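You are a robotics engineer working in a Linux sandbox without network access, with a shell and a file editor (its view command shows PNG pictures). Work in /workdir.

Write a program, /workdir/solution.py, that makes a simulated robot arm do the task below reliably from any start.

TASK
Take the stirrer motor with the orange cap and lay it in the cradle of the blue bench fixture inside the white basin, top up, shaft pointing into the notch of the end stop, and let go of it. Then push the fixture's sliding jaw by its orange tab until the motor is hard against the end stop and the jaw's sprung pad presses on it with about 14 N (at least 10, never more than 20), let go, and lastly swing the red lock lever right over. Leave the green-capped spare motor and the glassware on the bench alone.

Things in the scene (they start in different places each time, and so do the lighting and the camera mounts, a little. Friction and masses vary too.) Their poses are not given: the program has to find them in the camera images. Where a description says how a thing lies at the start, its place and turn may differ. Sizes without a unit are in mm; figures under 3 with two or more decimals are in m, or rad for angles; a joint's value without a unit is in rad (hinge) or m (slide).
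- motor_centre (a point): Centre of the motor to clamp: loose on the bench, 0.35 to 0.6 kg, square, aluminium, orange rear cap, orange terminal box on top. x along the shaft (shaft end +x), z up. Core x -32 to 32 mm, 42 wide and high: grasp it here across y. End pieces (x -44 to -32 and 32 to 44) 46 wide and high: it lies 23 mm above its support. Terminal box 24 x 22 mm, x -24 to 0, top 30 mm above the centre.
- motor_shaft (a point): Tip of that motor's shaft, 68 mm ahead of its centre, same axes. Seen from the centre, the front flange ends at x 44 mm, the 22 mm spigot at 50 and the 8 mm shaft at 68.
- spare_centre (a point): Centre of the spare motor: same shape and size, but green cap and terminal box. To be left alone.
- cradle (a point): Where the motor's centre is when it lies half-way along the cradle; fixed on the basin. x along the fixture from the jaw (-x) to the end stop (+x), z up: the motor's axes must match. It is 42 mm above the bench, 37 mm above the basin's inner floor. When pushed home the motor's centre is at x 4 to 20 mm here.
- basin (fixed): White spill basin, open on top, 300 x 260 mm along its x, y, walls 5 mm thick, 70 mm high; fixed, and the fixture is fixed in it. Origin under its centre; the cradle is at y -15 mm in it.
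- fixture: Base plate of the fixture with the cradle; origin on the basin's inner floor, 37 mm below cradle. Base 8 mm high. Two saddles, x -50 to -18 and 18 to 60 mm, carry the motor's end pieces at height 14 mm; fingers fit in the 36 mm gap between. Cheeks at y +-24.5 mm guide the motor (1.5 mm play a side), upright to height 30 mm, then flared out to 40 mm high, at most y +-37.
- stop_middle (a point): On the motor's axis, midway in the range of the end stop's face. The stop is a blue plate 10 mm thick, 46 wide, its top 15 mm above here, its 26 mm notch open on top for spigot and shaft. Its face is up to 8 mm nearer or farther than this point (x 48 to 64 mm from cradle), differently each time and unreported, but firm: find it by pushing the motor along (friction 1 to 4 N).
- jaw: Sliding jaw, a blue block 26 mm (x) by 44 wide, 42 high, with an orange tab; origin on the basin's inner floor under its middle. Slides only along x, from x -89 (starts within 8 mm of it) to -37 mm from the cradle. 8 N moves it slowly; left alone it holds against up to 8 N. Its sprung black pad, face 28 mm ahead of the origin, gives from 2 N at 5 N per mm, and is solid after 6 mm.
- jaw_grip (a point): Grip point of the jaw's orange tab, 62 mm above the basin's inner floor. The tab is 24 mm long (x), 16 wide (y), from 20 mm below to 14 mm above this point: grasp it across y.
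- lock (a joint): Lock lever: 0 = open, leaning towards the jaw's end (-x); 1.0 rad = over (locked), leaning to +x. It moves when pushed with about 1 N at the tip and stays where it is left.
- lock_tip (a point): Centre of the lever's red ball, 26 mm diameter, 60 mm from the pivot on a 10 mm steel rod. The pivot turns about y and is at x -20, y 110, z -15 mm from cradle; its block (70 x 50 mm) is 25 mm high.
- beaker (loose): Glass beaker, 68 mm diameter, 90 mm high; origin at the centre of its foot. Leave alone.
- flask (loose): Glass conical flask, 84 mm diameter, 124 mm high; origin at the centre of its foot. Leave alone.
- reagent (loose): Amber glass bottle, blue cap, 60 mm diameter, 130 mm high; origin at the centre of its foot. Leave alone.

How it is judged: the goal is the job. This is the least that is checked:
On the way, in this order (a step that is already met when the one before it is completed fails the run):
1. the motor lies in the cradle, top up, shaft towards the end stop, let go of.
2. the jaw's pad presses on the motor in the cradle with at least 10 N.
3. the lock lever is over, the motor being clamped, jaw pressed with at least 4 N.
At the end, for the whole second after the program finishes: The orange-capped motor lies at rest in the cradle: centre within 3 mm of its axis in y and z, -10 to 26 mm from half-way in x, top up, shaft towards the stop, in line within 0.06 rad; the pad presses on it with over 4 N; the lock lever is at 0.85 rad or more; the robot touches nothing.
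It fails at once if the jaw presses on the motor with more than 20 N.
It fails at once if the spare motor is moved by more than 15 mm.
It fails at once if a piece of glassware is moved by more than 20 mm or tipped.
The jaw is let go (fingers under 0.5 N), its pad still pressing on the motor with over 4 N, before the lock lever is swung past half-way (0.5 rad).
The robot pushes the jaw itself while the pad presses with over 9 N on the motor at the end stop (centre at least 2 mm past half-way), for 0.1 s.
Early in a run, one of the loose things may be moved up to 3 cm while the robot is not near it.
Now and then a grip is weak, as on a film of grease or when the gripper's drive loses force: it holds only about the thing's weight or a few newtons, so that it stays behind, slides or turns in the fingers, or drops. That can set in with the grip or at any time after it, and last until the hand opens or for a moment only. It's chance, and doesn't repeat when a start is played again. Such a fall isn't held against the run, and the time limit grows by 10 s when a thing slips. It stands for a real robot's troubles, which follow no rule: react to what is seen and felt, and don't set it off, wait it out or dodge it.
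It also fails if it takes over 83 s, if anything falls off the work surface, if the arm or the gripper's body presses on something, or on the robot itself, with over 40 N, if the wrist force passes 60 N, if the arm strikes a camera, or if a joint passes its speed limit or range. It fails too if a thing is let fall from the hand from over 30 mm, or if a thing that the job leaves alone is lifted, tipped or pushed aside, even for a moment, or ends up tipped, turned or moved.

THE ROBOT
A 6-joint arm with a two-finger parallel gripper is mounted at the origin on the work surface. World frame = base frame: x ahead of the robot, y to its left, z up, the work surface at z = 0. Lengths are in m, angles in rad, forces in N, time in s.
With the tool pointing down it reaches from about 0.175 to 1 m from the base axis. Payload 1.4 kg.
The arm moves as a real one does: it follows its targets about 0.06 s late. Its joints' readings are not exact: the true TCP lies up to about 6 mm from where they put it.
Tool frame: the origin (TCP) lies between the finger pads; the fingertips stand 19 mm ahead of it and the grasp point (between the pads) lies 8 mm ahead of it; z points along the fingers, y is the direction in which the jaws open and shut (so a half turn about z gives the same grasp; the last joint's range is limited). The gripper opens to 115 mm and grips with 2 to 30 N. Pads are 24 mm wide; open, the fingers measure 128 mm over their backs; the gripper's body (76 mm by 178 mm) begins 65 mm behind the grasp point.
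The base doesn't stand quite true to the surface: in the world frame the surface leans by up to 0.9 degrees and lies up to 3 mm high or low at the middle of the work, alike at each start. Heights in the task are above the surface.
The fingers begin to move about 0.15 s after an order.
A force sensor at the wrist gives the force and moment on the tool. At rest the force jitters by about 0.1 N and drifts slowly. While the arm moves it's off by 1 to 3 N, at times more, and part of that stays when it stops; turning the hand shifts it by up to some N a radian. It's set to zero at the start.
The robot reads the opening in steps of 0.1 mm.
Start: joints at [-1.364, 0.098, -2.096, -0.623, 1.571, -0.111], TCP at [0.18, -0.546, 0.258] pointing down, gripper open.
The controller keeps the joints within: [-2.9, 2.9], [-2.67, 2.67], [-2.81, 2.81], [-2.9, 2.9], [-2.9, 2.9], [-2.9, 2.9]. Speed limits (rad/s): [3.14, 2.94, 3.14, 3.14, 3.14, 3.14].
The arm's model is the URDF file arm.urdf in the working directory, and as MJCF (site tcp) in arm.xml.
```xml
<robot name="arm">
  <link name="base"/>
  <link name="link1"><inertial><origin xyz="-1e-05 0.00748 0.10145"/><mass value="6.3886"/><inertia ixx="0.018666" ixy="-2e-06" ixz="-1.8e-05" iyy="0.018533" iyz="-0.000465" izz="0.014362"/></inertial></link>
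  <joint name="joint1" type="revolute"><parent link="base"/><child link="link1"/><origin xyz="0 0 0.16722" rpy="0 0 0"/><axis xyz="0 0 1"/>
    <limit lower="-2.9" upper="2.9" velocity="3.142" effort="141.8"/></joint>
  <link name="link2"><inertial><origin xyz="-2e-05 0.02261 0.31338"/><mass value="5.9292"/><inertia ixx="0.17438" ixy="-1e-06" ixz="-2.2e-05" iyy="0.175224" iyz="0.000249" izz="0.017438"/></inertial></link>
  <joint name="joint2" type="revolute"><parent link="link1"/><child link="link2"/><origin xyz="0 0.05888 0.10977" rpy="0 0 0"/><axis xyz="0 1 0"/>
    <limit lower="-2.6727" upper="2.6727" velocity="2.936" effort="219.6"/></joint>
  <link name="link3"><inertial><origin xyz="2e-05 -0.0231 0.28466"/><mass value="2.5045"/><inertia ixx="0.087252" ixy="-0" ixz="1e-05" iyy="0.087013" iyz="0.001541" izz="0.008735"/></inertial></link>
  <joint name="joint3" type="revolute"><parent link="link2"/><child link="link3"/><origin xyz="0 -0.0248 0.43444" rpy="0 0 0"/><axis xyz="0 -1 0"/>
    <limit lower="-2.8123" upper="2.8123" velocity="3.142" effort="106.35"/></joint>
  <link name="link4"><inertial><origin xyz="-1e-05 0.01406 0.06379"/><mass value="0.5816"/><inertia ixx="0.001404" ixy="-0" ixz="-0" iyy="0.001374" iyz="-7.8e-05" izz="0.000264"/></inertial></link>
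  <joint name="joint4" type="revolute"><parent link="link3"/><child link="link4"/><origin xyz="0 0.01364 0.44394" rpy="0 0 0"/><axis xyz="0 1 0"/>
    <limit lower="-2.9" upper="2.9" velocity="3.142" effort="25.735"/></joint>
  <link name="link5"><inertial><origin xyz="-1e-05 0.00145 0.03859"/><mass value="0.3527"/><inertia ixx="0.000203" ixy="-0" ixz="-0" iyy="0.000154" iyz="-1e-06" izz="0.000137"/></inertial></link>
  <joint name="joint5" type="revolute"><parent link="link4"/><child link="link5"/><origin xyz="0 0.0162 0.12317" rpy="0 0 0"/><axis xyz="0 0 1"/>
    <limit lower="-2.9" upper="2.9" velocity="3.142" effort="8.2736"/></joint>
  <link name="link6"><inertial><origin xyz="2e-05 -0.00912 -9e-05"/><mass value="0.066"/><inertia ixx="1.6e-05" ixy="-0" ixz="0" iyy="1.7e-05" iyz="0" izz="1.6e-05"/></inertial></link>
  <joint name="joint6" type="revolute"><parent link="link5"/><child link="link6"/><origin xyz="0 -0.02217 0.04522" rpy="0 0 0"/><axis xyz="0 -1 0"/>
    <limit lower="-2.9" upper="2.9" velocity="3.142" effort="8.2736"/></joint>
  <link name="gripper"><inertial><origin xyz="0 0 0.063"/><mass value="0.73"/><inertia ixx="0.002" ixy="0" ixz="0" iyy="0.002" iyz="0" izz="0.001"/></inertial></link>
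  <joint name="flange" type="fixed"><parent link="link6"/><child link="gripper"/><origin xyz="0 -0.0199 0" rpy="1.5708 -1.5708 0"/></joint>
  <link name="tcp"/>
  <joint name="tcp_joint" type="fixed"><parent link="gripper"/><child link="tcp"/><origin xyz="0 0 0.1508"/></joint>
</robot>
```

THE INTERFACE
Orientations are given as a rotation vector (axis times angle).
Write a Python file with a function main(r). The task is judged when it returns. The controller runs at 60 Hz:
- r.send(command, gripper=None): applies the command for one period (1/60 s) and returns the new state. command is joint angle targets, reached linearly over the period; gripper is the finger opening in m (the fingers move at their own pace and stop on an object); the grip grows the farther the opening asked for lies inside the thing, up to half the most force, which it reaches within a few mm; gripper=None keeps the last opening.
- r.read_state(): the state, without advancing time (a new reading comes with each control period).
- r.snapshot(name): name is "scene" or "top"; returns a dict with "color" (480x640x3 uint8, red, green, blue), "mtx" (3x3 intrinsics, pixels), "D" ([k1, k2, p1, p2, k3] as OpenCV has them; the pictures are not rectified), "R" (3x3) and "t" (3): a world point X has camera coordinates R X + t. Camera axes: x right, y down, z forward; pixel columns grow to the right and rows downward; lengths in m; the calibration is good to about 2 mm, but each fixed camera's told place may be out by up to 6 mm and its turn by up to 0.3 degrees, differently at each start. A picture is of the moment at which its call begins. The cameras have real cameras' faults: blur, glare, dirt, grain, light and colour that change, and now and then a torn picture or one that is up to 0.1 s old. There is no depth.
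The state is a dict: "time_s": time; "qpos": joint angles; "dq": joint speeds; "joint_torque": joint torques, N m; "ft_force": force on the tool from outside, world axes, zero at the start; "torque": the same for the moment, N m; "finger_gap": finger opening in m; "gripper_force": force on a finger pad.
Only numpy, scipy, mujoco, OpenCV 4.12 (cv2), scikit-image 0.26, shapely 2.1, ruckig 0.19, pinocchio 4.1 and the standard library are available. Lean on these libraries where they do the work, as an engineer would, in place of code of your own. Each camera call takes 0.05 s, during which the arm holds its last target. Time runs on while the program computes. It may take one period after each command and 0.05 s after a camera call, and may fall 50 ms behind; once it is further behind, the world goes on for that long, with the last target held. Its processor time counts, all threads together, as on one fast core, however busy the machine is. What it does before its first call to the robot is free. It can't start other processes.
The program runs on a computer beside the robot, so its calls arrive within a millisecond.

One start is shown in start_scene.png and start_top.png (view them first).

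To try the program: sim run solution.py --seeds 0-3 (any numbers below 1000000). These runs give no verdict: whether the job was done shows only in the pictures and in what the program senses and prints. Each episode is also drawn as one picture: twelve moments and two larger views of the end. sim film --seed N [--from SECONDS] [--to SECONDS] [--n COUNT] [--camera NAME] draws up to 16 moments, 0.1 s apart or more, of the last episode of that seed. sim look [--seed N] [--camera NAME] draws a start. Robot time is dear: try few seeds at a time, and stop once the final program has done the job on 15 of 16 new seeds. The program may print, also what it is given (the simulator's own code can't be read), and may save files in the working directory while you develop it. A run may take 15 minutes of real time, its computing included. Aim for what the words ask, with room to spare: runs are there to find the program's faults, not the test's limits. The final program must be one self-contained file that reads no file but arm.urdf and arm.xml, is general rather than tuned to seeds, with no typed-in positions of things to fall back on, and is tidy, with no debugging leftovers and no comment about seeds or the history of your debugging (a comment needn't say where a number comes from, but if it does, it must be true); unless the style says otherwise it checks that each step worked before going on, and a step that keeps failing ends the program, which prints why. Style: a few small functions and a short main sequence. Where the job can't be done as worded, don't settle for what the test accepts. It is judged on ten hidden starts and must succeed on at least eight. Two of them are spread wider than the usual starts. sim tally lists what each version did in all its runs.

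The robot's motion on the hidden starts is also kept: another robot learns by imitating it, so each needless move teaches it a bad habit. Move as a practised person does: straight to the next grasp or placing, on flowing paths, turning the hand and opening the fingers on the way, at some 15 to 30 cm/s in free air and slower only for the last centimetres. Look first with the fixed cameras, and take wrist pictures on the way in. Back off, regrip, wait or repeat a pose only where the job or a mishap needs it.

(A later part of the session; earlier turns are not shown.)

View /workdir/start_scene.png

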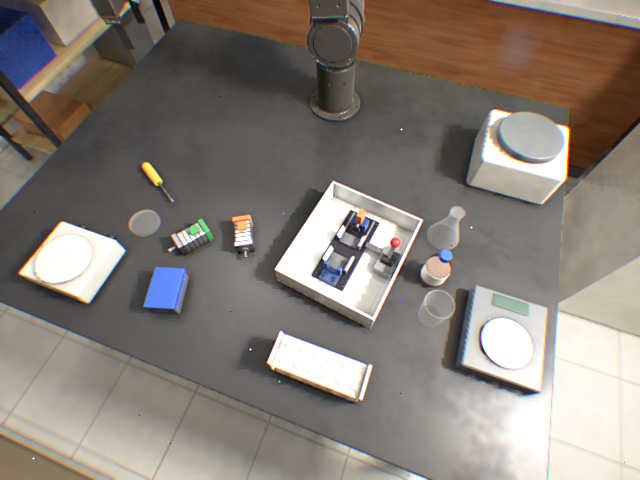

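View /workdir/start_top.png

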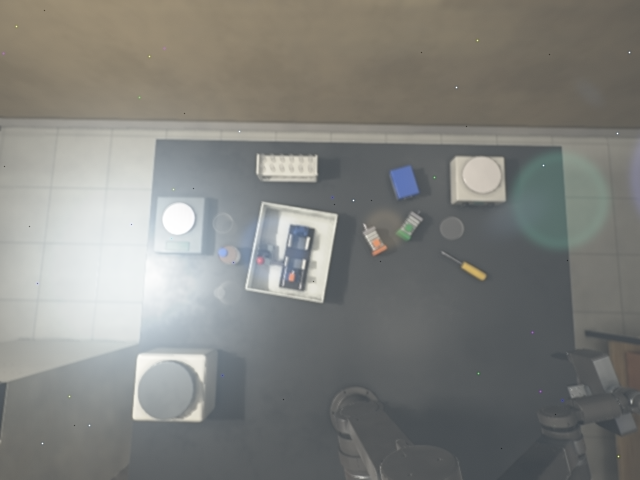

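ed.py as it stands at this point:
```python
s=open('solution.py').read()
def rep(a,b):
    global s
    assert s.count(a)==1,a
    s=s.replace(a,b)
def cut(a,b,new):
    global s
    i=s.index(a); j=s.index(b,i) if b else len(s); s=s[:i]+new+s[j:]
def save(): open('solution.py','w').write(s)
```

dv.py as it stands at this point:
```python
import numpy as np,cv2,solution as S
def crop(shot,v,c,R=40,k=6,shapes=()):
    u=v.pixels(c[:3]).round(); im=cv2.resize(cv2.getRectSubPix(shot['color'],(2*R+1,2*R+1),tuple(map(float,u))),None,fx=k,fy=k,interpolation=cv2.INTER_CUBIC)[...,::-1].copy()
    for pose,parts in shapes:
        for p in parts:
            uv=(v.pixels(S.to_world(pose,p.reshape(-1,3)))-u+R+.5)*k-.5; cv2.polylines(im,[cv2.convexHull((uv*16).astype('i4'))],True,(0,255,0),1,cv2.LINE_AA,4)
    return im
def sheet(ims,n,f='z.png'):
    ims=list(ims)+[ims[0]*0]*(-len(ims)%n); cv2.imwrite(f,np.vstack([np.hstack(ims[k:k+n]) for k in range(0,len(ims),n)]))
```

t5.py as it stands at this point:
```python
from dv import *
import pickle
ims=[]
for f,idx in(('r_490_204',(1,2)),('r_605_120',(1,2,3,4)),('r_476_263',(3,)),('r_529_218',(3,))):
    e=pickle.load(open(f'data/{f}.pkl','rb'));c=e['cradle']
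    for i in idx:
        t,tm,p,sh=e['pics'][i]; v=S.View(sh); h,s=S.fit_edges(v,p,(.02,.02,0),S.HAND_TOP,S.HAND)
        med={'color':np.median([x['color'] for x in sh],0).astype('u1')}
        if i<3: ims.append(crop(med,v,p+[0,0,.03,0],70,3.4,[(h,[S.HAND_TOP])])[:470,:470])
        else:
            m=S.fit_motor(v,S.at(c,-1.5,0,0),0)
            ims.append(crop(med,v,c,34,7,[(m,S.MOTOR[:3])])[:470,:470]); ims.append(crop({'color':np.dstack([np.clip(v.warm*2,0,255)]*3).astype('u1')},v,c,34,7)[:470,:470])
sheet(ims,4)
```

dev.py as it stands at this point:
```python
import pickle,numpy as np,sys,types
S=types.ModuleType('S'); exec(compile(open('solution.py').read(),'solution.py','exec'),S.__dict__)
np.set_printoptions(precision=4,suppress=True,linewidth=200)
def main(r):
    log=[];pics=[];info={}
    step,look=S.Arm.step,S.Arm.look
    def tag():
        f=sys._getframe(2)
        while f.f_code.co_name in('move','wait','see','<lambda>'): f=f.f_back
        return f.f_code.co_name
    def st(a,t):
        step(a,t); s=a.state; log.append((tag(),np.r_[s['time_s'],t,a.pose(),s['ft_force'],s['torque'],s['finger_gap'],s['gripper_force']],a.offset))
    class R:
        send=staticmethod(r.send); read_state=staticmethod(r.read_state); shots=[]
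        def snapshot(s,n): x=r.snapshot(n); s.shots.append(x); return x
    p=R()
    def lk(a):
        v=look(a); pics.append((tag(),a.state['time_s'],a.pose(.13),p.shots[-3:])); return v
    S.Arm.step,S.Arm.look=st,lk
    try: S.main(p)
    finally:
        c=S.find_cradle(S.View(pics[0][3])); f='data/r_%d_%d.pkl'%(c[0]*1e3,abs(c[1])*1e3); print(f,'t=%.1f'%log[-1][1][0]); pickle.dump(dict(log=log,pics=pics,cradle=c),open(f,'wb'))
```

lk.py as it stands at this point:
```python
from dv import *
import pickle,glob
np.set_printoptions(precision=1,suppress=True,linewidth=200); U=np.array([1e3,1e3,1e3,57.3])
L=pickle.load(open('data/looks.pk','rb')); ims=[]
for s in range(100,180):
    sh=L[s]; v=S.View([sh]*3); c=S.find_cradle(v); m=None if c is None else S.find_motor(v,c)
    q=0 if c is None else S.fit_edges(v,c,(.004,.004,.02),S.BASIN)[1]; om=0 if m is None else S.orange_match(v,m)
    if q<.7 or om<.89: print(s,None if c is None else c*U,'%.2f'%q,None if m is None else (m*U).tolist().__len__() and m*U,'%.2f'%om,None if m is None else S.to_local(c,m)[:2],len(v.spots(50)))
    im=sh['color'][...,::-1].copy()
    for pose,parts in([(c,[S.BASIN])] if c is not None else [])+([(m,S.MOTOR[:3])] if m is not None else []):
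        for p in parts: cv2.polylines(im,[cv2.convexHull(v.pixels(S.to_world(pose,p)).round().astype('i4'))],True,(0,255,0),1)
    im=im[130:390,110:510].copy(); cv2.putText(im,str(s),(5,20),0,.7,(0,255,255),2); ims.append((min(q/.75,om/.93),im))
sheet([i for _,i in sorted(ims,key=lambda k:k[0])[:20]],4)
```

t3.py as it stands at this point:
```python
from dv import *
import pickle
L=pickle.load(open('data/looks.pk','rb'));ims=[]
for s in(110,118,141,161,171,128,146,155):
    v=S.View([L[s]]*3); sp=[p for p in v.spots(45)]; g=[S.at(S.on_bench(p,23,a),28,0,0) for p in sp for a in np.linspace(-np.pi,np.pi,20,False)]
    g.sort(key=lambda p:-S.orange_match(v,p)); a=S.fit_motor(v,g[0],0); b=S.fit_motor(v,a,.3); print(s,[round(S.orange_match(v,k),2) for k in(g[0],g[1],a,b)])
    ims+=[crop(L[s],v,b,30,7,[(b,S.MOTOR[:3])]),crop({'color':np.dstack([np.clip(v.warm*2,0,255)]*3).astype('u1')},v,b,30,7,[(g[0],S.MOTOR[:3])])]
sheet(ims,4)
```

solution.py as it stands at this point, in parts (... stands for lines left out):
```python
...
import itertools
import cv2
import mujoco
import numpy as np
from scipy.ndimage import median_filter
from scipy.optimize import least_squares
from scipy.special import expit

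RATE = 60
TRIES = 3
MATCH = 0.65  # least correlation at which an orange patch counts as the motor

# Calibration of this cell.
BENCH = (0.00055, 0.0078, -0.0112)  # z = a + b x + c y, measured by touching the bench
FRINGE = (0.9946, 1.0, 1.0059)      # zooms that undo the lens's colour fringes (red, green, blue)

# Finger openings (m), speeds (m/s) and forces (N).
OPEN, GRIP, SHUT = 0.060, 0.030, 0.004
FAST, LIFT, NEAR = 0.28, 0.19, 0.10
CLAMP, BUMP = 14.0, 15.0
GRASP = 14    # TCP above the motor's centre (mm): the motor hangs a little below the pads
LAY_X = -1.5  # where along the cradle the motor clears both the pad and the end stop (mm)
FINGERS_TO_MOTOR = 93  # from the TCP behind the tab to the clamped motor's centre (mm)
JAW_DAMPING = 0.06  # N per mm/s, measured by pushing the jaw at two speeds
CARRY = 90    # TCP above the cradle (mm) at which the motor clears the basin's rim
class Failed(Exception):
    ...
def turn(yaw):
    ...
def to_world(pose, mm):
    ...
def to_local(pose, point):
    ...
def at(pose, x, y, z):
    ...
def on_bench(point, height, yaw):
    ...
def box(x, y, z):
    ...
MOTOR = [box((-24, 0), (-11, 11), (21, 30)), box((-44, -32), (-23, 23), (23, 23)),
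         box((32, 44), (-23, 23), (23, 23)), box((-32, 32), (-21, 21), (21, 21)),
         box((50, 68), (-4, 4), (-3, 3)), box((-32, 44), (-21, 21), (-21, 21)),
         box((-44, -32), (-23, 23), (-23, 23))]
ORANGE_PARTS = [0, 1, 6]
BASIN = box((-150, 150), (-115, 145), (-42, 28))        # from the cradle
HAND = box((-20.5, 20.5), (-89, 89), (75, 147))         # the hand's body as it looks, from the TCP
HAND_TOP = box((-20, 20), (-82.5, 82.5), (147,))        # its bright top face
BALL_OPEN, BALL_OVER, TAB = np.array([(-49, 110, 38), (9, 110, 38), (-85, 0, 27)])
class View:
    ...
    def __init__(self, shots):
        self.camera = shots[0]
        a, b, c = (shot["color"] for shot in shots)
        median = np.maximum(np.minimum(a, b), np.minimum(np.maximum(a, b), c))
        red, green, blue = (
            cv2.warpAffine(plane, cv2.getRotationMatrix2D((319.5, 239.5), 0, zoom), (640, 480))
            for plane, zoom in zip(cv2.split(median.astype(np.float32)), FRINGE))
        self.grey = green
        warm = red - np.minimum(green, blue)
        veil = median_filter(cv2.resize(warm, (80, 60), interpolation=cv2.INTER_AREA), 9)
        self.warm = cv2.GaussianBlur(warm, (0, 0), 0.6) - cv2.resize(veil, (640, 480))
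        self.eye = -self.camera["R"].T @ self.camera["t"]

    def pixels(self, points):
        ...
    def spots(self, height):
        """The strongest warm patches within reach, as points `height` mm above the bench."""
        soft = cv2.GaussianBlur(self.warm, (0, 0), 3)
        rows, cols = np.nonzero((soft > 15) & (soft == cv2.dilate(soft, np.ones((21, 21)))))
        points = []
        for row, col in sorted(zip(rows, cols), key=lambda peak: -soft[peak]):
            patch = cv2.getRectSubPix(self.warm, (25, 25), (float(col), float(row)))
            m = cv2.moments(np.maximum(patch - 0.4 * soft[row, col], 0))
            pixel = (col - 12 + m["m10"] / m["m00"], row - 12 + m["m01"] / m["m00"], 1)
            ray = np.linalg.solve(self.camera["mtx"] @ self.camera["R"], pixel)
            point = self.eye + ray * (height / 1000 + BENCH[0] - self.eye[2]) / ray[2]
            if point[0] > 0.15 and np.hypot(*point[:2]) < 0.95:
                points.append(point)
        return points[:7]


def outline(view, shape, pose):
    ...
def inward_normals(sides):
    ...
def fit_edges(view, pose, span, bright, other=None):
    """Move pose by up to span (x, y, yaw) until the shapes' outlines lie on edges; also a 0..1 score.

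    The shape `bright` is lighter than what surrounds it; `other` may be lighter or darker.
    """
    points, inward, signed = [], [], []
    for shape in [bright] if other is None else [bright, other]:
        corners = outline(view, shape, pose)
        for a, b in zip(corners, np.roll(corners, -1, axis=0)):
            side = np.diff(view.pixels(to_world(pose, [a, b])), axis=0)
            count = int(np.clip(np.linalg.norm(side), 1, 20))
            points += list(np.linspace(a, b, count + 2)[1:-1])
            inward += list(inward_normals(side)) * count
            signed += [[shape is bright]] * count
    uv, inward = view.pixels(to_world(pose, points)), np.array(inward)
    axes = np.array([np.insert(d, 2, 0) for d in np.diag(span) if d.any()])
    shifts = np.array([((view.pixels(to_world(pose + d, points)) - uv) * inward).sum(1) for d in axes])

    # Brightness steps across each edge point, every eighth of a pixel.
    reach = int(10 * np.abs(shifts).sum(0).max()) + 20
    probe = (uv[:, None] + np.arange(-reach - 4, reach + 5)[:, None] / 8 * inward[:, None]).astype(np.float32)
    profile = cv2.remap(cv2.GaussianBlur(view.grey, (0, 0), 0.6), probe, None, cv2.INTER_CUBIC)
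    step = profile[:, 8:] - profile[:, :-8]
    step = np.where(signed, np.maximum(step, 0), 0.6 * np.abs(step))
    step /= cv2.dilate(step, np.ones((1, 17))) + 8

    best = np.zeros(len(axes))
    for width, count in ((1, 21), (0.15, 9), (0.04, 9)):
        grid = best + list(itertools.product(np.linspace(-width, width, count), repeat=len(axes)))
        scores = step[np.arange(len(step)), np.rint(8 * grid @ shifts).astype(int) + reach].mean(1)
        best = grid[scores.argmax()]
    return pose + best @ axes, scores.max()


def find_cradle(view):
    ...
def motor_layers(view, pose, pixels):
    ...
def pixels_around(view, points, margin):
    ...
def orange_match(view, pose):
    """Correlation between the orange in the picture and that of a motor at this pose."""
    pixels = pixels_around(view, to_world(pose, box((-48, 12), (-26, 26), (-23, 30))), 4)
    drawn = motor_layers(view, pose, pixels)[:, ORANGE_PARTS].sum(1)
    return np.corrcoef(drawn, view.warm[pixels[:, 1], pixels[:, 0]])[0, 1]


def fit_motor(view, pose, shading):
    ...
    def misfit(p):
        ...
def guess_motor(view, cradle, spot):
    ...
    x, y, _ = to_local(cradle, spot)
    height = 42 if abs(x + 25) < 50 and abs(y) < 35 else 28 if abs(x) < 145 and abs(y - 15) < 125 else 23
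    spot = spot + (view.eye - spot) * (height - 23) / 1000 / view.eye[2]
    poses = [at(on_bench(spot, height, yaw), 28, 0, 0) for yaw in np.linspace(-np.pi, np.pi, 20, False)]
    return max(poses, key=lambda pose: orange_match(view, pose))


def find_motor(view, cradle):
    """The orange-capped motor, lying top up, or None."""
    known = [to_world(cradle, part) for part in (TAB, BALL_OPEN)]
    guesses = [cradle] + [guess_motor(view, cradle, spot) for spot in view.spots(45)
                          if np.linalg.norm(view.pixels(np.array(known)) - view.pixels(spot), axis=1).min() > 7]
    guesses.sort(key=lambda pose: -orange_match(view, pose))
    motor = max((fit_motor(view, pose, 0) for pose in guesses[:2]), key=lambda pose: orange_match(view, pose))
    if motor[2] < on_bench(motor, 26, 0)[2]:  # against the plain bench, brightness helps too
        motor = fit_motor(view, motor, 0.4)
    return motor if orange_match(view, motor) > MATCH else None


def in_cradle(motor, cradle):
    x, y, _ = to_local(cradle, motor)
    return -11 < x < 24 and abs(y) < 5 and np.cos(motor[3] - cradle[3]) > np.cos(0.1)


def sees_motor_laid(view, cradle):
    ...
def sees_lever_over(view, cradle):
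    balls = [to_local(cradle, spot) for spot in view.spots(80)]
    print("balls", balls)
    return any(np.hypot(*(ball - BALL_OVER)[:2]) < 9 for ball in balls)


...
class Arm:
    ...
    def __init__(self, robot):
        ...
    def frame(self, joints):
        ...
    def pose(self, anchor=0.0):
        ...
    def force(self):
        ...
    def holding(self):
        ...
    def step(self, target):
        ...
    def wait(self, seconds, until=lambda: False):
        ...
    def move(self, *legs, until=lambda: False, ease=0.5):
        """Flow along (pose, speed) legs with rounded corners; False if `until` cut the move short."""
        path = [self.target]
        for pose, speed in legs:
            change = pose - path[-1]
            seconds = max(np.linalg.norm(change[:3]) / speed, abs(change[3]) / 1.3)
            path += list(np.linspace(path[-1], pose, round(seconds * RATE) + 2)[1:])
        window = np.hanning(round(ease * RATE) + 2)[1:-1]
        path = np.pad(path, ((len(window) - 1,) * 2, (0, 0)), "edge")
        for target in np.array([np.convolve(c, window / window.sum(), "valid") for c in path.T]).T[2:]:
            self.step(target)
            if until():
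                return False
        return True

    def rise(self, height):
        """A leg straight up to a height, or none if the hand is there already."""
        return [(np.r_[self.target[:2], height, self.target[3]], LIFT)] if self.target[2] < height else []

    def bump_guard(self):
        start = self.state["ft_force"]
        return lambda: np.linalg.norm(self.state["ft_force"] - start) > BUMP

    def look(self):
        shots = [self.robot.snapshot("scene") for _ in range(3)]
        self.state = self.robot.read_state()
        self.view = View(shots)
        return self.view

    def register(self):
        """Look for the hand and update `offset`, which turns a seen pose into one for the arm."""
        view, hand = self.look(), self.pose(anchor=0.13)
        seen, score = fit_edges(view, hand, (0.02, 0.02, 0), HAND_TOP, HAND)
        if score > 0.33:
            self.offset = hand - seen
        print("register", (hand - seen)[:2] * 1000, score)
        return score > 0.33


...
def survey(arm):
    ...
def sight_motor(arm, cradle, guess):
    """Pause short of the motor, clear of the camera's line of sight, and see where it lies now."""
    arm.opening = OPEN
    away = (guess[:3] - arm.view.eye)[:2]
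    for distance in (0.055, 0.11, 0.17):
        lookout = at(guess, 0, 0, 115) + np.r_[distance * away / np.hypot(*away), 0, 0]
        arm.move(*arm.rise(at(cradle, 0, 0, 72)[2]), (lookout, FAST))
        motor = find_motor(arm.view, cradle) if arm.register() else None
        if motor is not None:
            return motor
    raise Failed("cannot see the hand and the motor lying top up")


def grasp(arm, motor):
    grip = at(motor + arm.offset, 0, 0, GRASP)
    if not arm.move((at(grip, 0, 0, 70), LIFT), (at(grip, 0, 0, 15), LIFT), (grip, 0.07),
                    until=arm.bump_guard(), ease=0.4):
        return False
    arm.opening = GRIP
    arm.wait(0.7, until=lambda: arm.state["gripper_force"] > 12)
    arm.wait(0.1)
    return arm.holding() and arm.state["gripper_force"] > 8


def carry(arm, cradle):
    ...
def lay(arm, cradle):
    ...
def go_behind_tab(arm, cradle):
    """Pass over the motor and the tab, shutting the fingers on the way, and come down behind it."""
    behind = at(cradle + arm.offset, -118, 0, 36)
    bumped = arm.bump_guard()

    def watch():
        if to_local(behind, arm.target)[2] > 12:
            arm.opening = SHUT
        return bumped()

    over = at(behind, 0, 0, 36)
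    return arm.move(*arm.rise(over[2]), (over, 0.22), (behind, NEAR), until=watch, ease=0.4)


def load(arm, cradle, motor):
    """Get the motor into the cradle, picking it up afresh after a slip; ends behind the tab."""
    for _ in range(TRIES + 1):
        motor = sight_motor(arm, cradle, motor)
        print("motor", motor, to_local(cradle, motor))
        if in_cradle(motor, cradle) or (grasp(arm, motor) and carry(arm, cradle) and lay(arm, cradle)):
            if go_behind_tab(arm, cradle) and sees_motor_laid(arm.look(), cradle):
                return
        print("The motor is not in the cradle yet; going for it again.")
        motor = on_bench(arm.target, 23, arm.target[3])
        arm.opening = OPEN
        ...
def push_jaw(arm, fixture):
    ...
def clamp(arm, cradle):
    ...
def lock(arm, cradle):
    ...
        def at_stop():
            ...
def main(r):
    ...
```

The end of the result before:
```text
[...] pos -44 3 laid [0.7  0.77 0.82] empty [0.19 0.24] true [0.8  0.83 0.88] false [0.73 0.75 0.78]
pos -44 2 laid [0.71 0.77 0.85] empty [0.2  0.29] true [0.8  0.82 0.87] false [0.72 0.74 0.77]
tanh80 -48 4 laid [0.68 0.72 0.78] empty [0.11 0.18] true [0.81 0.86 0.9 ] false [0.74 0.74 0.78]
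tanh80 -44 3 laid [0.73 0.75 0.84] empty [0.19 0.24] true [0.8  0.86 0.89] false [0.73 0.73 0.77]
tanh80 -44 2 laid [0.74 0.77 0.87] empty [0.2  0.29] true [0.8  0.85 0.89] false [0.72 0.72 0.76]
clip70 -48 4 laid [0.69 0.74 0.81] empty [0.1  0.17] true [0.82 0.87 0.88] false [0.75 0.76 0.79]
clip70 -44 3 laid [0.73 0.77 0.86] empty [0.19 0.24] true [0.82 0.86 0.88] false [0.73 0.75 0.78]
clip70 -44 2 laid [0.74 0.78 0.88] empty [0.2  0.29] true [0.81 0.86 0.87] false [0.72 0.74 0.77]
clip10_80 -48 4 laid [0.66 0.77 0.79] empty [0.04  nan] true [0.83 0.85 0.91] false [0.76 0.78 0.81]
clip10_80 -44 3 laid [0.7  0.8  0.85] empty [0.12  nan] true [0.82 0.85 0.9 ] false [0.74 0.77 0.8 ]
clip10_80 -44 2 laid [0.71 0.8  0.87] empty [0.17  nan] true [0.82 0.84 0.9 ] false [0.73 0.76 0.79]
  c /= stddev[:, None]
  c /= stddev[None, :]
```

```bash
cd /workdir; python - <<'E'
from ed import *
rep("box((-48, 12), (-26, 26), (-23, 30))), 4)","box((-44, 12), (-26, 26), (-23, 30))), 3)")
rep("np.corrcoef(drawn, view.warm[pixels[:, 1], pixels[:, 0]])","np.corrcoef(drawn, np.tanh(view.warm[pixels[:, 1], pixels[:, 0]] / 80))")
rep("MATCH = 0.65 ","MATCH = 0.6 ")
rep("np.cos(0.1)","np.cos(0.15)")
rep("if score > 0.33:","if score > 0.22:")
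rep("return score > 0.33","return score > 0.22")
rep("< 0.95:","< 0.87:")
rep("points[:7]","points[:10]")
rep('    print("balls", balls)\n','    print("ball", [b for b in balls if abs(b[1] - 110) < 20])\n')
save()
E
python - <<'E'
s=open('dev.py').read()
s=s.replace("        step(a,t); s=a.state;","""        c=info.setdefault('c',None) if info.get('c') is not None else info.__setitem__('c',S.find_cradle(S.View(pics[0][3]))) or info['c']
        x,y,z=S.to_local(c,t); keep=a.opening
        if tag() in('carry','lay') and 'on' not in info and WHEN(x,y,z,tag()): info['on']=a.state['time_s']; print('FAULT at',round(x),round(y),round(z))
        if 'on' in info and a.state['time_s']-info['on']<.45 and keep==S.GRIP: a.opening=.0435
        step(a,t); a.opening=keep; s=a.state;""")
for n,w in dict(a='z>2',b='z>85',c='y>-70',d="t=='lay'",e='y>-135').items(): open(f'fault_{n}.py','w').write('WHEN=lambda x,y,z,t:'+w+'\n'+s)
E
for p in a:146 b:128 c:31 d:32 e:33; do sim run fault_${p%:*}.py --seeds ${p#*:} 2>&1; done
```

```text
seed 146: ran (22.41 s, 0.89 s of it while the program computed)
  peaks (forces smoothed over 0.04 s; joint_speed as a share of its limit): {'wrist_N': 26.74, 'joint_speed': 0.19}
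  printed:
    register [ -4.95 -10.2 ] 0.5226293
    motor [ 0.5971 -0.2554  0.0309  0.1442] [  17.642  -375.5194  -15.0988]
    FAULT at 13 -386 3
    The motor is not in the cradle yet; going for it again.
    register [-3.1  -7.85] 0.5539815
    motor [ 0.5931 -0.2514  0.0308  0.1371] [  13.33   -371.7294  -15.168 ]
    register [-2.75 -8.4 ] 0.43424863
    lay [-0.9224 -0.853  14.2608] [-1.3358 -1.7458  7.049 ]
    seen [-4.4176  1.0722  0.    ] 0.08764427705417685 0.7059717634731357
    clamp -104.2710457713517 -79.92375559075822 8.369421878552334 [-22.4169  -1.6208  13.0888]
    lock [-13.2643 110.0395  49.6361]
    ball [array([  7.5071, 108.049 ,  34.5345]), array([168.8377, 123.0518,  34.5345])]
    Done: the motor is clamped and the lever is over.
    data/r_605_120.pkl t=20.8
seed 146 drawn, picture: /workdir/pics/film_36_146.png
1 run
seed 128: stopped at 3.75 s: the force at the wrist passed 60 N (3.75 s, 0.33 s of it while the program computed)
  peaks (forces smoothed over 0.04 s; joint_speed as a share of its limit): {'wrist_N': 60.85, 'joint_speed': 0.34}
  printed:
    register [-15.8   10.35] 0.30415264
    motor [ 0.5108 -0.1025  0.0287  0.6715] [  33.4316 -306.2969  -15.3305]
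    The motor is not in the cradle yet; going for it again.
    data/r_490_204.pkl t=3.7
seed 128 drawn, picture: /workdir/pics/film_37_128.png
1 run
seed 31: ran (21.51 s, 1.01 s of it while the program computed)
  peaks (forces smoothed over 0.04 s; joint_speed as a share of its limit): {'wrist_N': 6.22, 'joint_speed': 0.24}
  printed:
    register [1.65 0.2 ] 0.4053277
    motor [ 0.6085 -0.218   0.0305 -0.4508] [  93.7079 -329.03    -14.8578]
    FAULT at 20 -69 90
    The motor is not in the cradle yet; going for it again.
    register [7.8  1.85] 0.530237
    motor [ 0.4682 -0.3867  0.0316 -2.4796] [ -44.3177 -499.6308  -13.7596]
    The motor is not in the cradle yet; going for it again.
    register [2.55 4.35] 0.56180257
    motor [ 0.4671 -0.3865  0.0315 -2.3406] [ -45.4145 -499.4455  -13.8131]
    The motor is not in the cradle yet; going for it again.
    register [3.05 4.55] 0.49112883
    register [3.15 4.75] 0.48578683
    register [2.35 4.95] 0.4528331
    Stopped: cannot see the hand and the motor lying top up
    data/r_519_112.pkl t=19.9
seed 31 drawn, picture: /workdir/pics/film_38_31.png
1 run
seed 32: ran (18.25 s, 0.68 s of it while the program computed)
  peaks (forces smoothed over 0.04 s; joint_speed as a share of its limit): {'wrist_N': 26.05, 'joint_speed': 0.32}
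  printed:
    register [ 7.45 -0.2 ] 0.52666533
    motor [ 0.5328 -0.0584  0.0282  0.2591] [  55.8103 -179.1588  -16.7485]
    register [ 8.   -0.75] 0.568174
    FAULT at 6 0 62
    lay [-1.1978  0.2706 42.4409] [ 0.3474 -0.2705  4.651 ]
    The motor is not in the cradle yet; going for it again.
    register [11.05  0.  ] 0.5703275
    motor [ 0.4808  0.1259  0.0446 -0.0788] [-9.8208  0.7623 -0.3647]
    seen [-9.4619  0.8634  0.    ] -0.006710651906414844 0.9091599746738975
    clamp -112.49598744812707 -77.81744697246695 8.419627398589846 [-22.6092   0.9448   9.795 ]
    lock [-18.3162 109.7204  49.5629]
    ball [array([  7.5256, 112.0836,  35.5851])]
    Done: the motor is clamped and the lever is over.
    data/r_490_124.pkl t=16.6
seed 32 drawn, picture: /workdir/pics/film_39_32.png
1 run
seed 33: stopped at 10.02 s: the arm or the gripper's body pressed on something with over 40 N (gripper body/arm wrist3 on reagent_c3) (10.02 s, 0.34 s of it while the program computed)
  peaks (forces smoothed over 0.04 s; joint_speed as a share of its limit): {'wrist_N': 41.46, 'joint_speed': 0.33}
  printed:
    register [ 2.85 -2.95] 0.5832269
    motor [ 0.5565 -0.064   0.0285  0.3721] [ -14.7216 -228.615   -16.8586]
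    FAULT at -6 -133 90
    The motor is not in the cradle yet; going for it again.
    register [ 5.45 -1.3 ] 0.58180785
    motor [ 0.5281  0.4663  0.0221 -0.2947] [-98.3396 295.9019 -23.2695]
    The motor is not in the cradle yet; going for it again.
    data/r_595_161.pkl t=10.0
seed 33 drawn, picture: /workdir/pics/film_40_33.png
1 run
```

```bash
cd /workdir; cat > t5.py <<'E'
from dv import *
import pickle
ims=[]
for f,idx in(('r_490_204',(1,)),('r_519_112',(2,3)),('r_595_161',(2,)),('r_490_124',(3,4))):
    e=pickle.load(open(f'data/{f}.pkl','rb'));c=e['cradle']
    for i in idx:
        t,tm,p,sh=e['pics'][i]; v=S.View(sh); h,s=S.fit_edges(v,p,(.02,.02,0),S.HAND_TOP,S.HAND)
        med={'color':np.median([x['color'] for x in sh],0).astype('u1')}
        ims.append(crop(med,v,p+[0,0,.03,0] if i==1 else c+[0,-.05,.03,0],80,4,[(h,[S.HAND_TOP])]))
sheet(ims,3)
E
python t5.py
```

View /workdir/z.png

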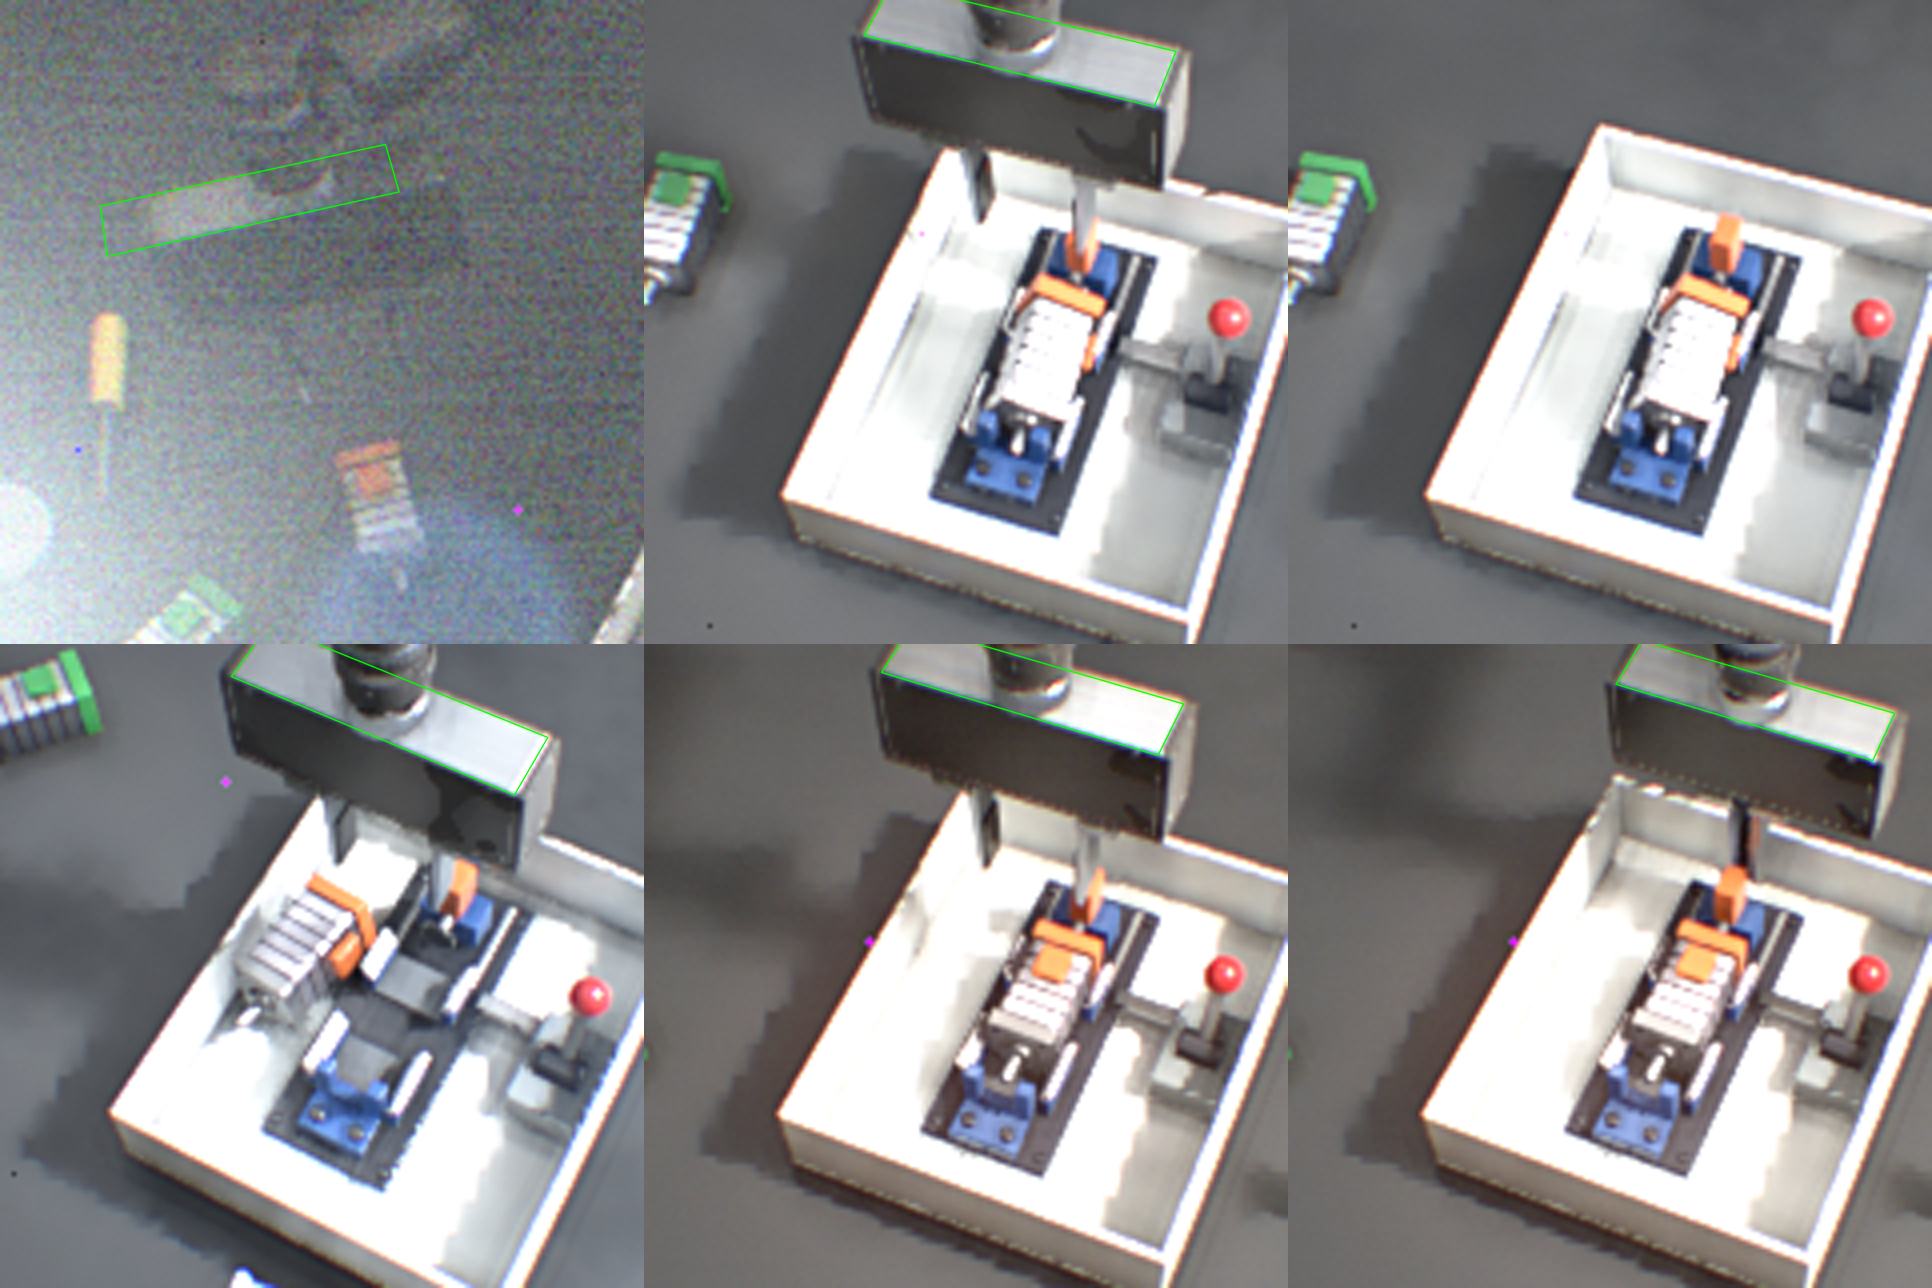

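```bash
cd /workdir; cp solution.py sol_v3.py; python - <<'E'
from ed import *
rep("self.grey = green","self.grey = (red + green + blue) / 3")
cut("    points, inward, signed = ","    best = np.zeros",'''    pieces, signed = [], []
    for shape in [bright] if other is None else [bright, other]:
        corners = outline(view, shape, pose)
        for a, b in zip(corners, np.roll(corners, -1, axis=0)):
            length = np.linalg.norm(np.diff(view.pixels(to_world(pose, [a, b])), axis=0))
            count = min(round(length / 7), 5)
            pieces += list(np.linspace(a, b, 8 * count + 2)[1:-1].reshape(count, 8, 3))
            signed += [[shape is bright]] * count
    uv = view.pixels(to_world(pose, pieces))
    inward = inward_normals(uv[:, -1] - uv[:, 0])
    axes = np.array([np.insert(d, 2, 0) for d in np.diag(span) if d.any()])
    shifts = np.array([((view.pixels(to_world(pose + d, pieces)) - uv).mean(1) * inward).sum(1) for d in axes])

    # The mean step in brightness across each piece of outline, every eighth of a pixel.
    reach = int(10 * np.abs(shifts).sum(0).max()) + 20
    across = np.arange(-reach - 4, reach + 5)[:, None] / 8 * inward[:, None]
    probes = (uv[:, :, None] + across[:, None]).astype(np.float32)
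    grey = cv2.GaussianBlur(view.grey, (0, 0), 0.6)
    profile = np.array([cv2.remap(grey, probe, None, cv2.INTER_CUBIC).mean(0) for probe in probes])
    step = profile[:, 8:] - profile[:, :-8]
    step = np.where(signed, np.maximum(step, 0), 0.6 * np.abs(step))
    step /= cv2.dilate(step, np.ones((1, 17))) + 8

''')
save()
E
cat > t7.py <<'E'
from dv import *
import pickle,glob,sol_v3 as O
np.set_printoptions(precision=1,suppress=True,linewidth=220)
rng=np.random.default_rng(0);rows=[];bad=[0,0];n=0;sc=[]
def harsh(sh,k,s): return [dict(x,color=np.clip(100+(x['color']-100.)*k+rng.normal(0,s,x['color'].shape),0,255).astype('u1')) for x in sh]
for f in sorted(glob.glob('data/r_*')):
    e=pickle.load(open(f,'rb')); c=S.find_cradle(S.View(e['pics'][0][3])); o=[];X=[]
    for t,tm,p,sh in e['pics'][1:]:
        v=S.View(sh); h,s=S.fit_edges(v,p,(.018,.018,0),S.HAND_TOP,S.HAND); h0,s0=O.fit_edges(O.View(sh),p,(.018,.018,0),S.HAND_TOP,S.HAND)
        o.append('%s %s %.2f%s'%(t[:3],(p-h)[:2]*1e3,s,' OLD%s'%((p-h0)[:2]*1e3) if np.abs(h-h0).max()>.0012 else ''))
        top=p[:3]+[0,0,.147]; X.append(np.r_[(top-v.eye)[:2]/(v.eye-top)[2],(p-h)[:2]*1e3,p[:3]])
        if t=='register':
            z=harsh(sh,.35,14); n+=1
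            for i,M in enumerate((O,S)):
                q,s=M.fit_edges(M.View(z),p,(.018,.018,0),S.HAND_TOP,S.HAND); b=np.abs(q-h).max()>.004; bad[i]+=b
                if i: sc.append((round(float(s),2),int(b)))
    print(f[7:14],(c-e['cradle'])[[0,1,3]]*1e3,*o[:6])
    if len(X)>2: X=np.array(X); rows.append(X-X.mean(0))
print(n,bad,sorted(sc)[:25]); X=np.vstack(rows)
for k in(0,1):
    A=X[:,[k,4,5]]; co=np.linalg.lstsq(A,X[:,2+k])[0]; print(co,X[:,2+k].std(),(A@co-X[:,2+k]).std())
for f,idx in(('r_519_112',(2,3)),('r_595_161',(2,))):
    e=pickle.load(open(f'data/{f}.pkl','rb'));c=e['cradle']
    for i in idx:
        v=S.View(e['pics'][i][3]); print(f,[(S.to_local(c,m)[:2],'%.2f %.2f'%(m[3],S.orange_match(v,m))) for m in [S.fit_motor(v,g,0) for g in [c]+[S.guess_motor(v,c,sp) for sp in v.spots(45) if np.linalg.norm(sp-c[:3])<.15]]])
E
OMP_NUM_THREADS=1 python t7.py; sed -i 's/q<.7 or om<.89/q<.65 or om<.85/' lk.py; python lk.py
```

```text
476_263 [-0.3  0.2  1.1] reg [ 1.5 -3.6] 0.57 reg [3.6 0.9] 0.51 loa [3.4 1.3] 0.54 loc [8.1 1.5] 0.51
487_127 [ 0.5  0.1 -1.3] reg [ 2.5 -3.2] 0.47 reg [2.5 0.2] 0.59 loa [ 2.5 -0.5] 0.58 cla [2.9 0. ] 0.65 loc [5.9 0. ] 0.59
490_124 [-0.1 -0.2 -0.1] reg [7.4 0. ] 0.52 reg [ 7.7 -0.5] 0.62 reg [11.3  0.4] 0.61 loa [ 8.8 -0.9] 0.59 loc [12.1  0. ] 0.58
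490_204 [-0.   0.2 -1.3] reg [  0.5 -10.3] 0.27
492_208 [-0.1 -0.1  0.8] reg [-0.5 -7.7] 0.42 reg [ 0.7 -3.8] 0.63 loa [ 0.3 -3.4] 0.56 cla [ 1.4 -3.6] 0.67 loc [ 4.5 -3.9] 0.58
519_112 [-0.4  0.   1.3] reg [1.3 0.2] 0.41 reg [7.9 1.6] 0.57 reg [2.9 4.9] 0.54 reg [3.3 4.3] 0.48 reg [3.2 4.7] 0.48 reg [2.6 4.7] 0.43
525_50. [-0.2 -0.2  0.8] reg [ -6.9 -11.9] 0.41 reg [-2.7 -9. ] 0.54 loa [-3.1 -8.8] 0.55 cla [-2.  -8.5] 0.58 loc [ 1.1 -6.5] 0.58
529_104 [-0.  -0.1 -1.4] reg [ 3.3 -6.7] 0.54 reg [ 3.1 -6.3] 0.55 loa [ 3.8 -5.6] 0.58 cla [ 4.5 -4.7] 0.62 loc [ 6.8 -4.5] 0.62
529_218 [ 0.5 -0.3  4.6] reg [-0.7 -1.6] 0.51 reg [3.1 0. ] 0.54 loa [2.1 0.5] 0.50 loc [ 7.2 -0.9] 0.49
533_170 [-0.2 -0.2 -0.6] pic [ 3.4 -6.3] 0.53 lay [ 4.5 -4.3] 0.59 mai [ 5.1 -4.3] 0.56 loc [ 6.5 -4.1] 0.56
537_215 [-0.1  0.2  2.3] reg [-1.4 -8.7] 0.61 reg [-2.  -4.5] 0.56 loa [-3.2 -4.3] 0.58 loc [ 0.7 -2.9] 0.62
538_142 [-0.4  0.1 -1.5] reg [ 0.7 -4.7] 0.55 reg [ 1.3 -4.3] 0.57 loa [ 1.3 -3.7] 0.59 loc [ 4.1 -3.6] 0.60
544_142 [-0.1  0.2  0.7] reg [2.3 0.3] 0.50 reg [1.1 0.9] 0.54 loa [0.7 0.5] 0.58 cla [1.3 0.9] 0.63 loc [4.  1.1] 0.56
550_14. [-0.1 -0.  -0.7] pic [-2.5 -5.6] 0.47 lay [-1.6 -4.5] 0.58 mai [-1.1 -3.2] 0.54 loc [ 2.3 -3.1] 0.63
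550_199 [-0.2  0.1 -0.1] reg [ 2.7 -1.4] 0.37 reg [ 4.3 -1.7] 0.52 loa [ 3.8 -1.7] 0.50 cla [ 4.9 -1.3] 0.51 loc [ 7.2 -3.1] 0.41
595_161 [ 0.   0.1 -1. ] reg [ 2.5 -3.1] 0.57 reg [ 5.1 -0.9] 0.58
603_128 [ 0.2 -0.2  1.1] reg [ 0.5 -8.5] 0.52 reg [ 3.6 -5.2] 0.53 loa [ 2.6 -6.1] 0.63 cla [ 4.5 -5.4] 0.66 loc [ 7.6 -3.9] 0.58
603_146 [ 0.1 -0.2 -1.5] reg [ 4.  -6.9] 0.49 reg [ 5.4 -6.1] 0.59 loa [ 4.7 -6.7] 0.57 cla [ 5.9 -5.9] 0.61 loc [ 8.3 -6.1] 0.58
605_120 [-0.3  0.1 -0.4] reg [ -5.  -10.9] 0.51 reg [-3.1 -8. ] 0.56 reg [-2.5 -8.2] 0.45 loa [-3.2 -8.2] 0.62 loc [ 1.8 -6.3] 0.55
39 [np.int64(0), np.int64(0)] [(0.15, 0), (0.24, 0), (0.24, 0), (0.25, 0), (0.26, 0), (0.27, 0), (0.27, 0), (0.28, 0), (0.29, 0), (0.29, 0), (0.31, 0), (0.31, 0), (0.32, 0), (0.33, 0), (0.33, 0), (0.33, 0), (0.34, 0), (0.34, 0), (0.35, 0), (0.35, 0), (0.35, 0), (0.36, 0), (0.37, 0), (0.37, 0), (0.37, 0)]
[-32.2  49.   10.3] 1.8675012424694664 0.8898885234607518
[ 13.7  -4.6 -19.1] 1.2904067127750851 1.00039842643939
r_519_112 [(array([-4.3, -0.5]), '-0.09 0.52'), (array([-54.2, 107.7]), '-0.05 0.61'), (array([-35.4, -20.3]), '-1.04 0.62')]
r_519_112 [(array([-4.3, -0.1]), '-0.08 0.52'), (array([-54. , 108.1]), '-0.02 0.61'), (array([-113.2,   -2.7]), '-3.23 0.65')]
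r_595_161 [(array([16.5,  0.3]), '-0.15 -0.22'), (array([ -7.8, -40.2]), '0.19 0.59'), (array([-50.8, 107.1]), '-0.15 0.56'), (array([-88.1,   4.5]), '0.33 0.53')]
110 [551.  213.3  44.5   2.7] 0.80 [611.5 -46.3  28.7  23.9] 0.82 [  48.3 -262.1] 10
146 [575.8 119.8  45.8  -1.6] 0.81 [ 583.  -250.8   30.8   10.6] 0.76 [  17.3 -370.2] 10
170 [540.  216.3  44.4  12.3] 0.81 [ 417.6 -179.4   28.4  -15.3] 0.84 [-204.2 -360.4] 10
```

```bash
cd /workdir; python - <<'E'
from ed import *
rep("MATCH = 0.6 ","MATCH = 0.66 ")
rep('''        shots = [self.robot.snapshot("scene") for _ in range(3)]
        self.state = self.robot.read_state()
        self.view = View(shots)
''','''        """Take a view; `state` is then that of the moment of its middle picture."""
        first = self.robot.snapshot("scene")
        self.state = self.robot.read_state()
        self.view = View([first, self.robot.snapshot("scene"), self.robot.snapshot("scene")])
''')
rep("(0.02, 0.02, 0), HAND_TOP","(0.018, 0.018, 0), HAND_TOP")
rep("score > 0.22:","score > 0.2:"); rep("return score > 0.22","return score > 0.2")
cut("def find_motor","    guesses.sort",'''def find_motor(view, cradle, near=None):
    """The orange-capped motor lying top up, anywhere or only near a pose; None if it is not seen."""
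    fixture = view.pixels(to_world(cradle, [TAB, BALL_OPEN]))
    spots = [spot for spot in view.spots(45) if np.linalg.norm(fixture - view.pixels(spot), axis=1).min() > 7
             and (near is None or np.hypot(*(spot - near[:3])[:2]) < 0.17)]
    guesses = [cradle] + [guess_motor(view, cradle, spot) for spot in spots]
''')
rep("find_motor(arm.view, cradle) if arm.register()","find_motor(arm.view, cradle, guess) if arm.register()")
cut("    def bump_guard","    def look",'''    def move_gently(self, *legs, each_step=lambda: None):
        """Move among obstacles; on bumping into one, stop pressing at once and return False."""
        start = self.state["ft_force"]

        def bumped():
            each_step()
            return np.linalg.norm(self.state["ft_force"] - start) > BUMP

        if self.move(*legs, until=bumped, ease=0.4):
            return True
        self.step(at(self.pose(), 0, 0, 2))
        return False

''')
cut("    if not arm.move((at(grip","        return False","    if not arm.move_gently((at(grip, 0, 0, 70), LIFT), (at(grip, 0, 0, 12), 0.13), (grip, 0.07)):\n")
cut("    bumped = arm.bump_guard()","def load",'''    over = at(behind, 0, 0, 36)

    def shut_when_clear():
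        if to_local(behind, arm.target)[2] > 12:
            arm.opening = SHUT

    return arm.move_gently(*arm.rise(over[2]), (over, 0.22), (behind, NEAR), each_step=shut_when_clear)


''')
save()
E
cat > t8.py <<'E'
from dv import *
import pickle
from multiprocessing import Pool
from shapely import Polygon,union_all
L=pickle.load(open('data/looks.pk','rb'))
def R(p,x,y): return Polygon(S.to_world(p,[(x[0],y[0],0),(x[1],y[0],0),(x[1],y[1],0),(x[0],y[1],0)])[:,:2]*1e3)
def job(s):
    v=S.View([L[s]]*3); c=S.find_cradle(v); m=S.find_motor(v,c)
    w=S.View([dict(L[s],color=L[s]['color'][...,[1,0,2]].copy())]*3); im=cv2.GaussianBlur(L[s]['color'].astype('f4'),(0,0),.7); w.warm=np.maximum(im[...,1]-np.maximum(im[...,0],im[...,2]),0)*1.5
    g=S.find_motor(w,c)
    if g is None: return s,99,99,99
    F=union_all([R(m,(-12,12),(30,36.5)),R(m,(-12,12),(-36.5,-30))])
    return s,round(F.distance(R(c,(-150,150),(-115,145)))),round(F.distance(union_all([R(g,(-44,44),(-23,23)),R(g,(44,68),(-4,4))]))),round(np.hypot(*(g-m)[:2])*1e3)
X=Pool(4).map(job,range(100,180))
for k in(1,2,3): print(sorted(X,key=lambda r:r[k])[:6])
print(sum(r[1]==r[2]==99 for r in X))
E
OMP_NUM_THREADS=1 python t8.py; sim run fault_b.py --seeds 128,34 | grep -v drawn; sim run fault_e.py --seeds 33 | grep -v drawn
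```

```text
[(123, 30, 49, 125), (124, 31, 43, 130), (148, 31, 55, 148), (167, 37, 125, 192), (105, 39, 112, 188), (131, 40, 67, 149)]
[(168, 201, 13, 90), (108, 208, 16, 118), (179, 310, 19, 125), (151, 117, 28, 98), (138, 195, 35, 126), (178, 156, 35, 112)]
[(168, 201, 13, 90), (151, 117, 28, 98), (113, 99, 99, 99), (120, 99, 99, 99), (140, 99, 99, 99), (145, 99, 99, 99)]
8
seed 128: ran (22.63 s, 0.07 s of it while the program computed)
  peaks (forces smoothed over 0.04 s; joint_speed as a share of its limit): {'wrist_N': 26.58, 'joint_speed': 0.38}
  printed:
    register [ 1.125 -9.765] 0.28139266
    motor [ 0.5109 -0.1023  0.0287  0.6618] [  33.9481 -306.2528  -15.3445]
    FAULT at 34 -302 85
    The motor is not in the cradle yet; going for it again.
    register [ 1.485 -8.685] 0.3598735
    motor [ 0.5117 -0.0445  0.028   0.5698] [  32.2936 -248.4475  -16.0196]
    register [ 2.475 -7.56 ] 0.48779044
    lay [-0.4588  0.2867 14.8225] [-1.5713 -0.2419  7.6123]
    seen [-1.7216  1.0789  0.    ] -0.01767105883126826 0.9127139971754998
    clamp -111.15540559788398 -77.37205204890316 8.084369457504373 [-22.3523   1.3633   9.6709]
    lock [-14.3172 109.8925  49.6515]
    ball [array([  7.796 , 109.6067,  36.5089]), array([-64.9576, 115.789 ,  36.5089])]
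    Done: the motor is clamped and the lever is over.
    data/r_489_205.pkl t=21.2
seed 34: ran (21.91 s, 0.14 s of it while the program computed)
  peaks (forces smoothed over 0.04 s; joint_speed as a share of its limit): {'wrist_N': 26.58, 'joint_speed': 0.27}
  printed:
    register [-0.315  1.8  ] 0.5480181
    motor [ 0.441  -0.1425  0.0285  0.3187] [ -84.5909 -245.8751  -16.8297]
    FAULT at -79 -228 86
    The motor is not in the cradle yet; going for it again.
    register [1.125 0.   ] 0.48497704
    motor [ 0.4688 -0.0788  0.0279  0.1077] [ -53.0477 -183.9034  -17.4266]
    register [ 1.125 -0.36 ] 0.61662436
    lay [-0.4297  0.0266 14.5737] [-2.1295  0.195   7.8327]
    seen [-3.4819  1.7511  0.    ] 0.021605134773006858 0.9179726157877891
    clamp -106.03614780463008 -86.69036753972482 8.112527093348573 [-22.2136  -2.4517   9.303 ]
    lock [-14.8003 109.9745  49.8354]
    ball [array([  7.0875, 110.562 ,  35.2341])]
    Done: the motor is clamped and the lever is over.
    data/r_510_107.pkl t=20.5
2 run
seed 33: ran (17.96 s, 0.19 s of it while the program computed)
  peaks (forces smoothed over 0.04 s; joint_speed as a share of its limit): {'wrist_N': 22.89, 'joint_speed': 0.33}
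  printed:
    register [ 3.105 -2.295] 0.5707311
    motor [ 0.5565 -0.064   0.0285  0.3734] [ -14.5687 -228.7003  -16.8588]
    FAULT at -6 -132 90
    The motor is not in the cradle yet; going for it again.
    register [ 3.42 -1.8 ] 0.59072024
    motor [ 0.5674  0.0769  0.0319 -0.1391] [-18.5161 -87.4475 -13.506 ]
    The motor is not in the cradle yet; going for it again.
    register [ 3.78  -2.295] 0.577665
    motor [ 0.5675  0.0766  0.0319 -0.141 ] [-18.434  -87.7144 -13.5025]
    The motor is not in the cradle yet; going for it again.
    register [ 3.78 -2.16] 0.58997405
    motor [ 0.5675  0.0767  0.0319 -0.1393] [-18.4423 -87.6655 -13.5013]
    The motor is not in the cradle yet; going for it again.
    Stopped: could not lay the motor in the cradle
    data/r_595_161.pkl t=16.7
1 run
numpy/lib/_function_base_impl.py:3065: RuntimeWarning: invalid value encountered in divide
  c /= stddev[:, None]
numpy/lib/_function_base_impl.py:3066: RuntimeWarning: invalid value encountered in divide
  c /= stddev[None, :]
numpy/lib/_function_base_impl.py:3065: RuntimeWarning: invalid value encountered in divide
  c /= stddev[:, None]
numpy/lib/_function_base_impl.py:3066: RuntimeWarning: invalid value encountered in divide
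  c /= stddev[None, :]
numpy/lib/_function_base_impl.py:3065: RuntimeWarning: invalid value encountered in divide
  c /= stddev[:, None]
numpy/lib/_function_base_impl.py:3066: RuntimeWarning: invalid value encountered in divide
  c /= stddev[None, :]
numpy/lib/_function_base_impl.py:3065: RuntimeWarning: invalid value encountered in divide
  c /= stddev[:, None]
numpy/lib/_function_base_impl.py:3066: RuntimeWarning: invalid value encountered in divide
  c /= stddev[None, :]
```

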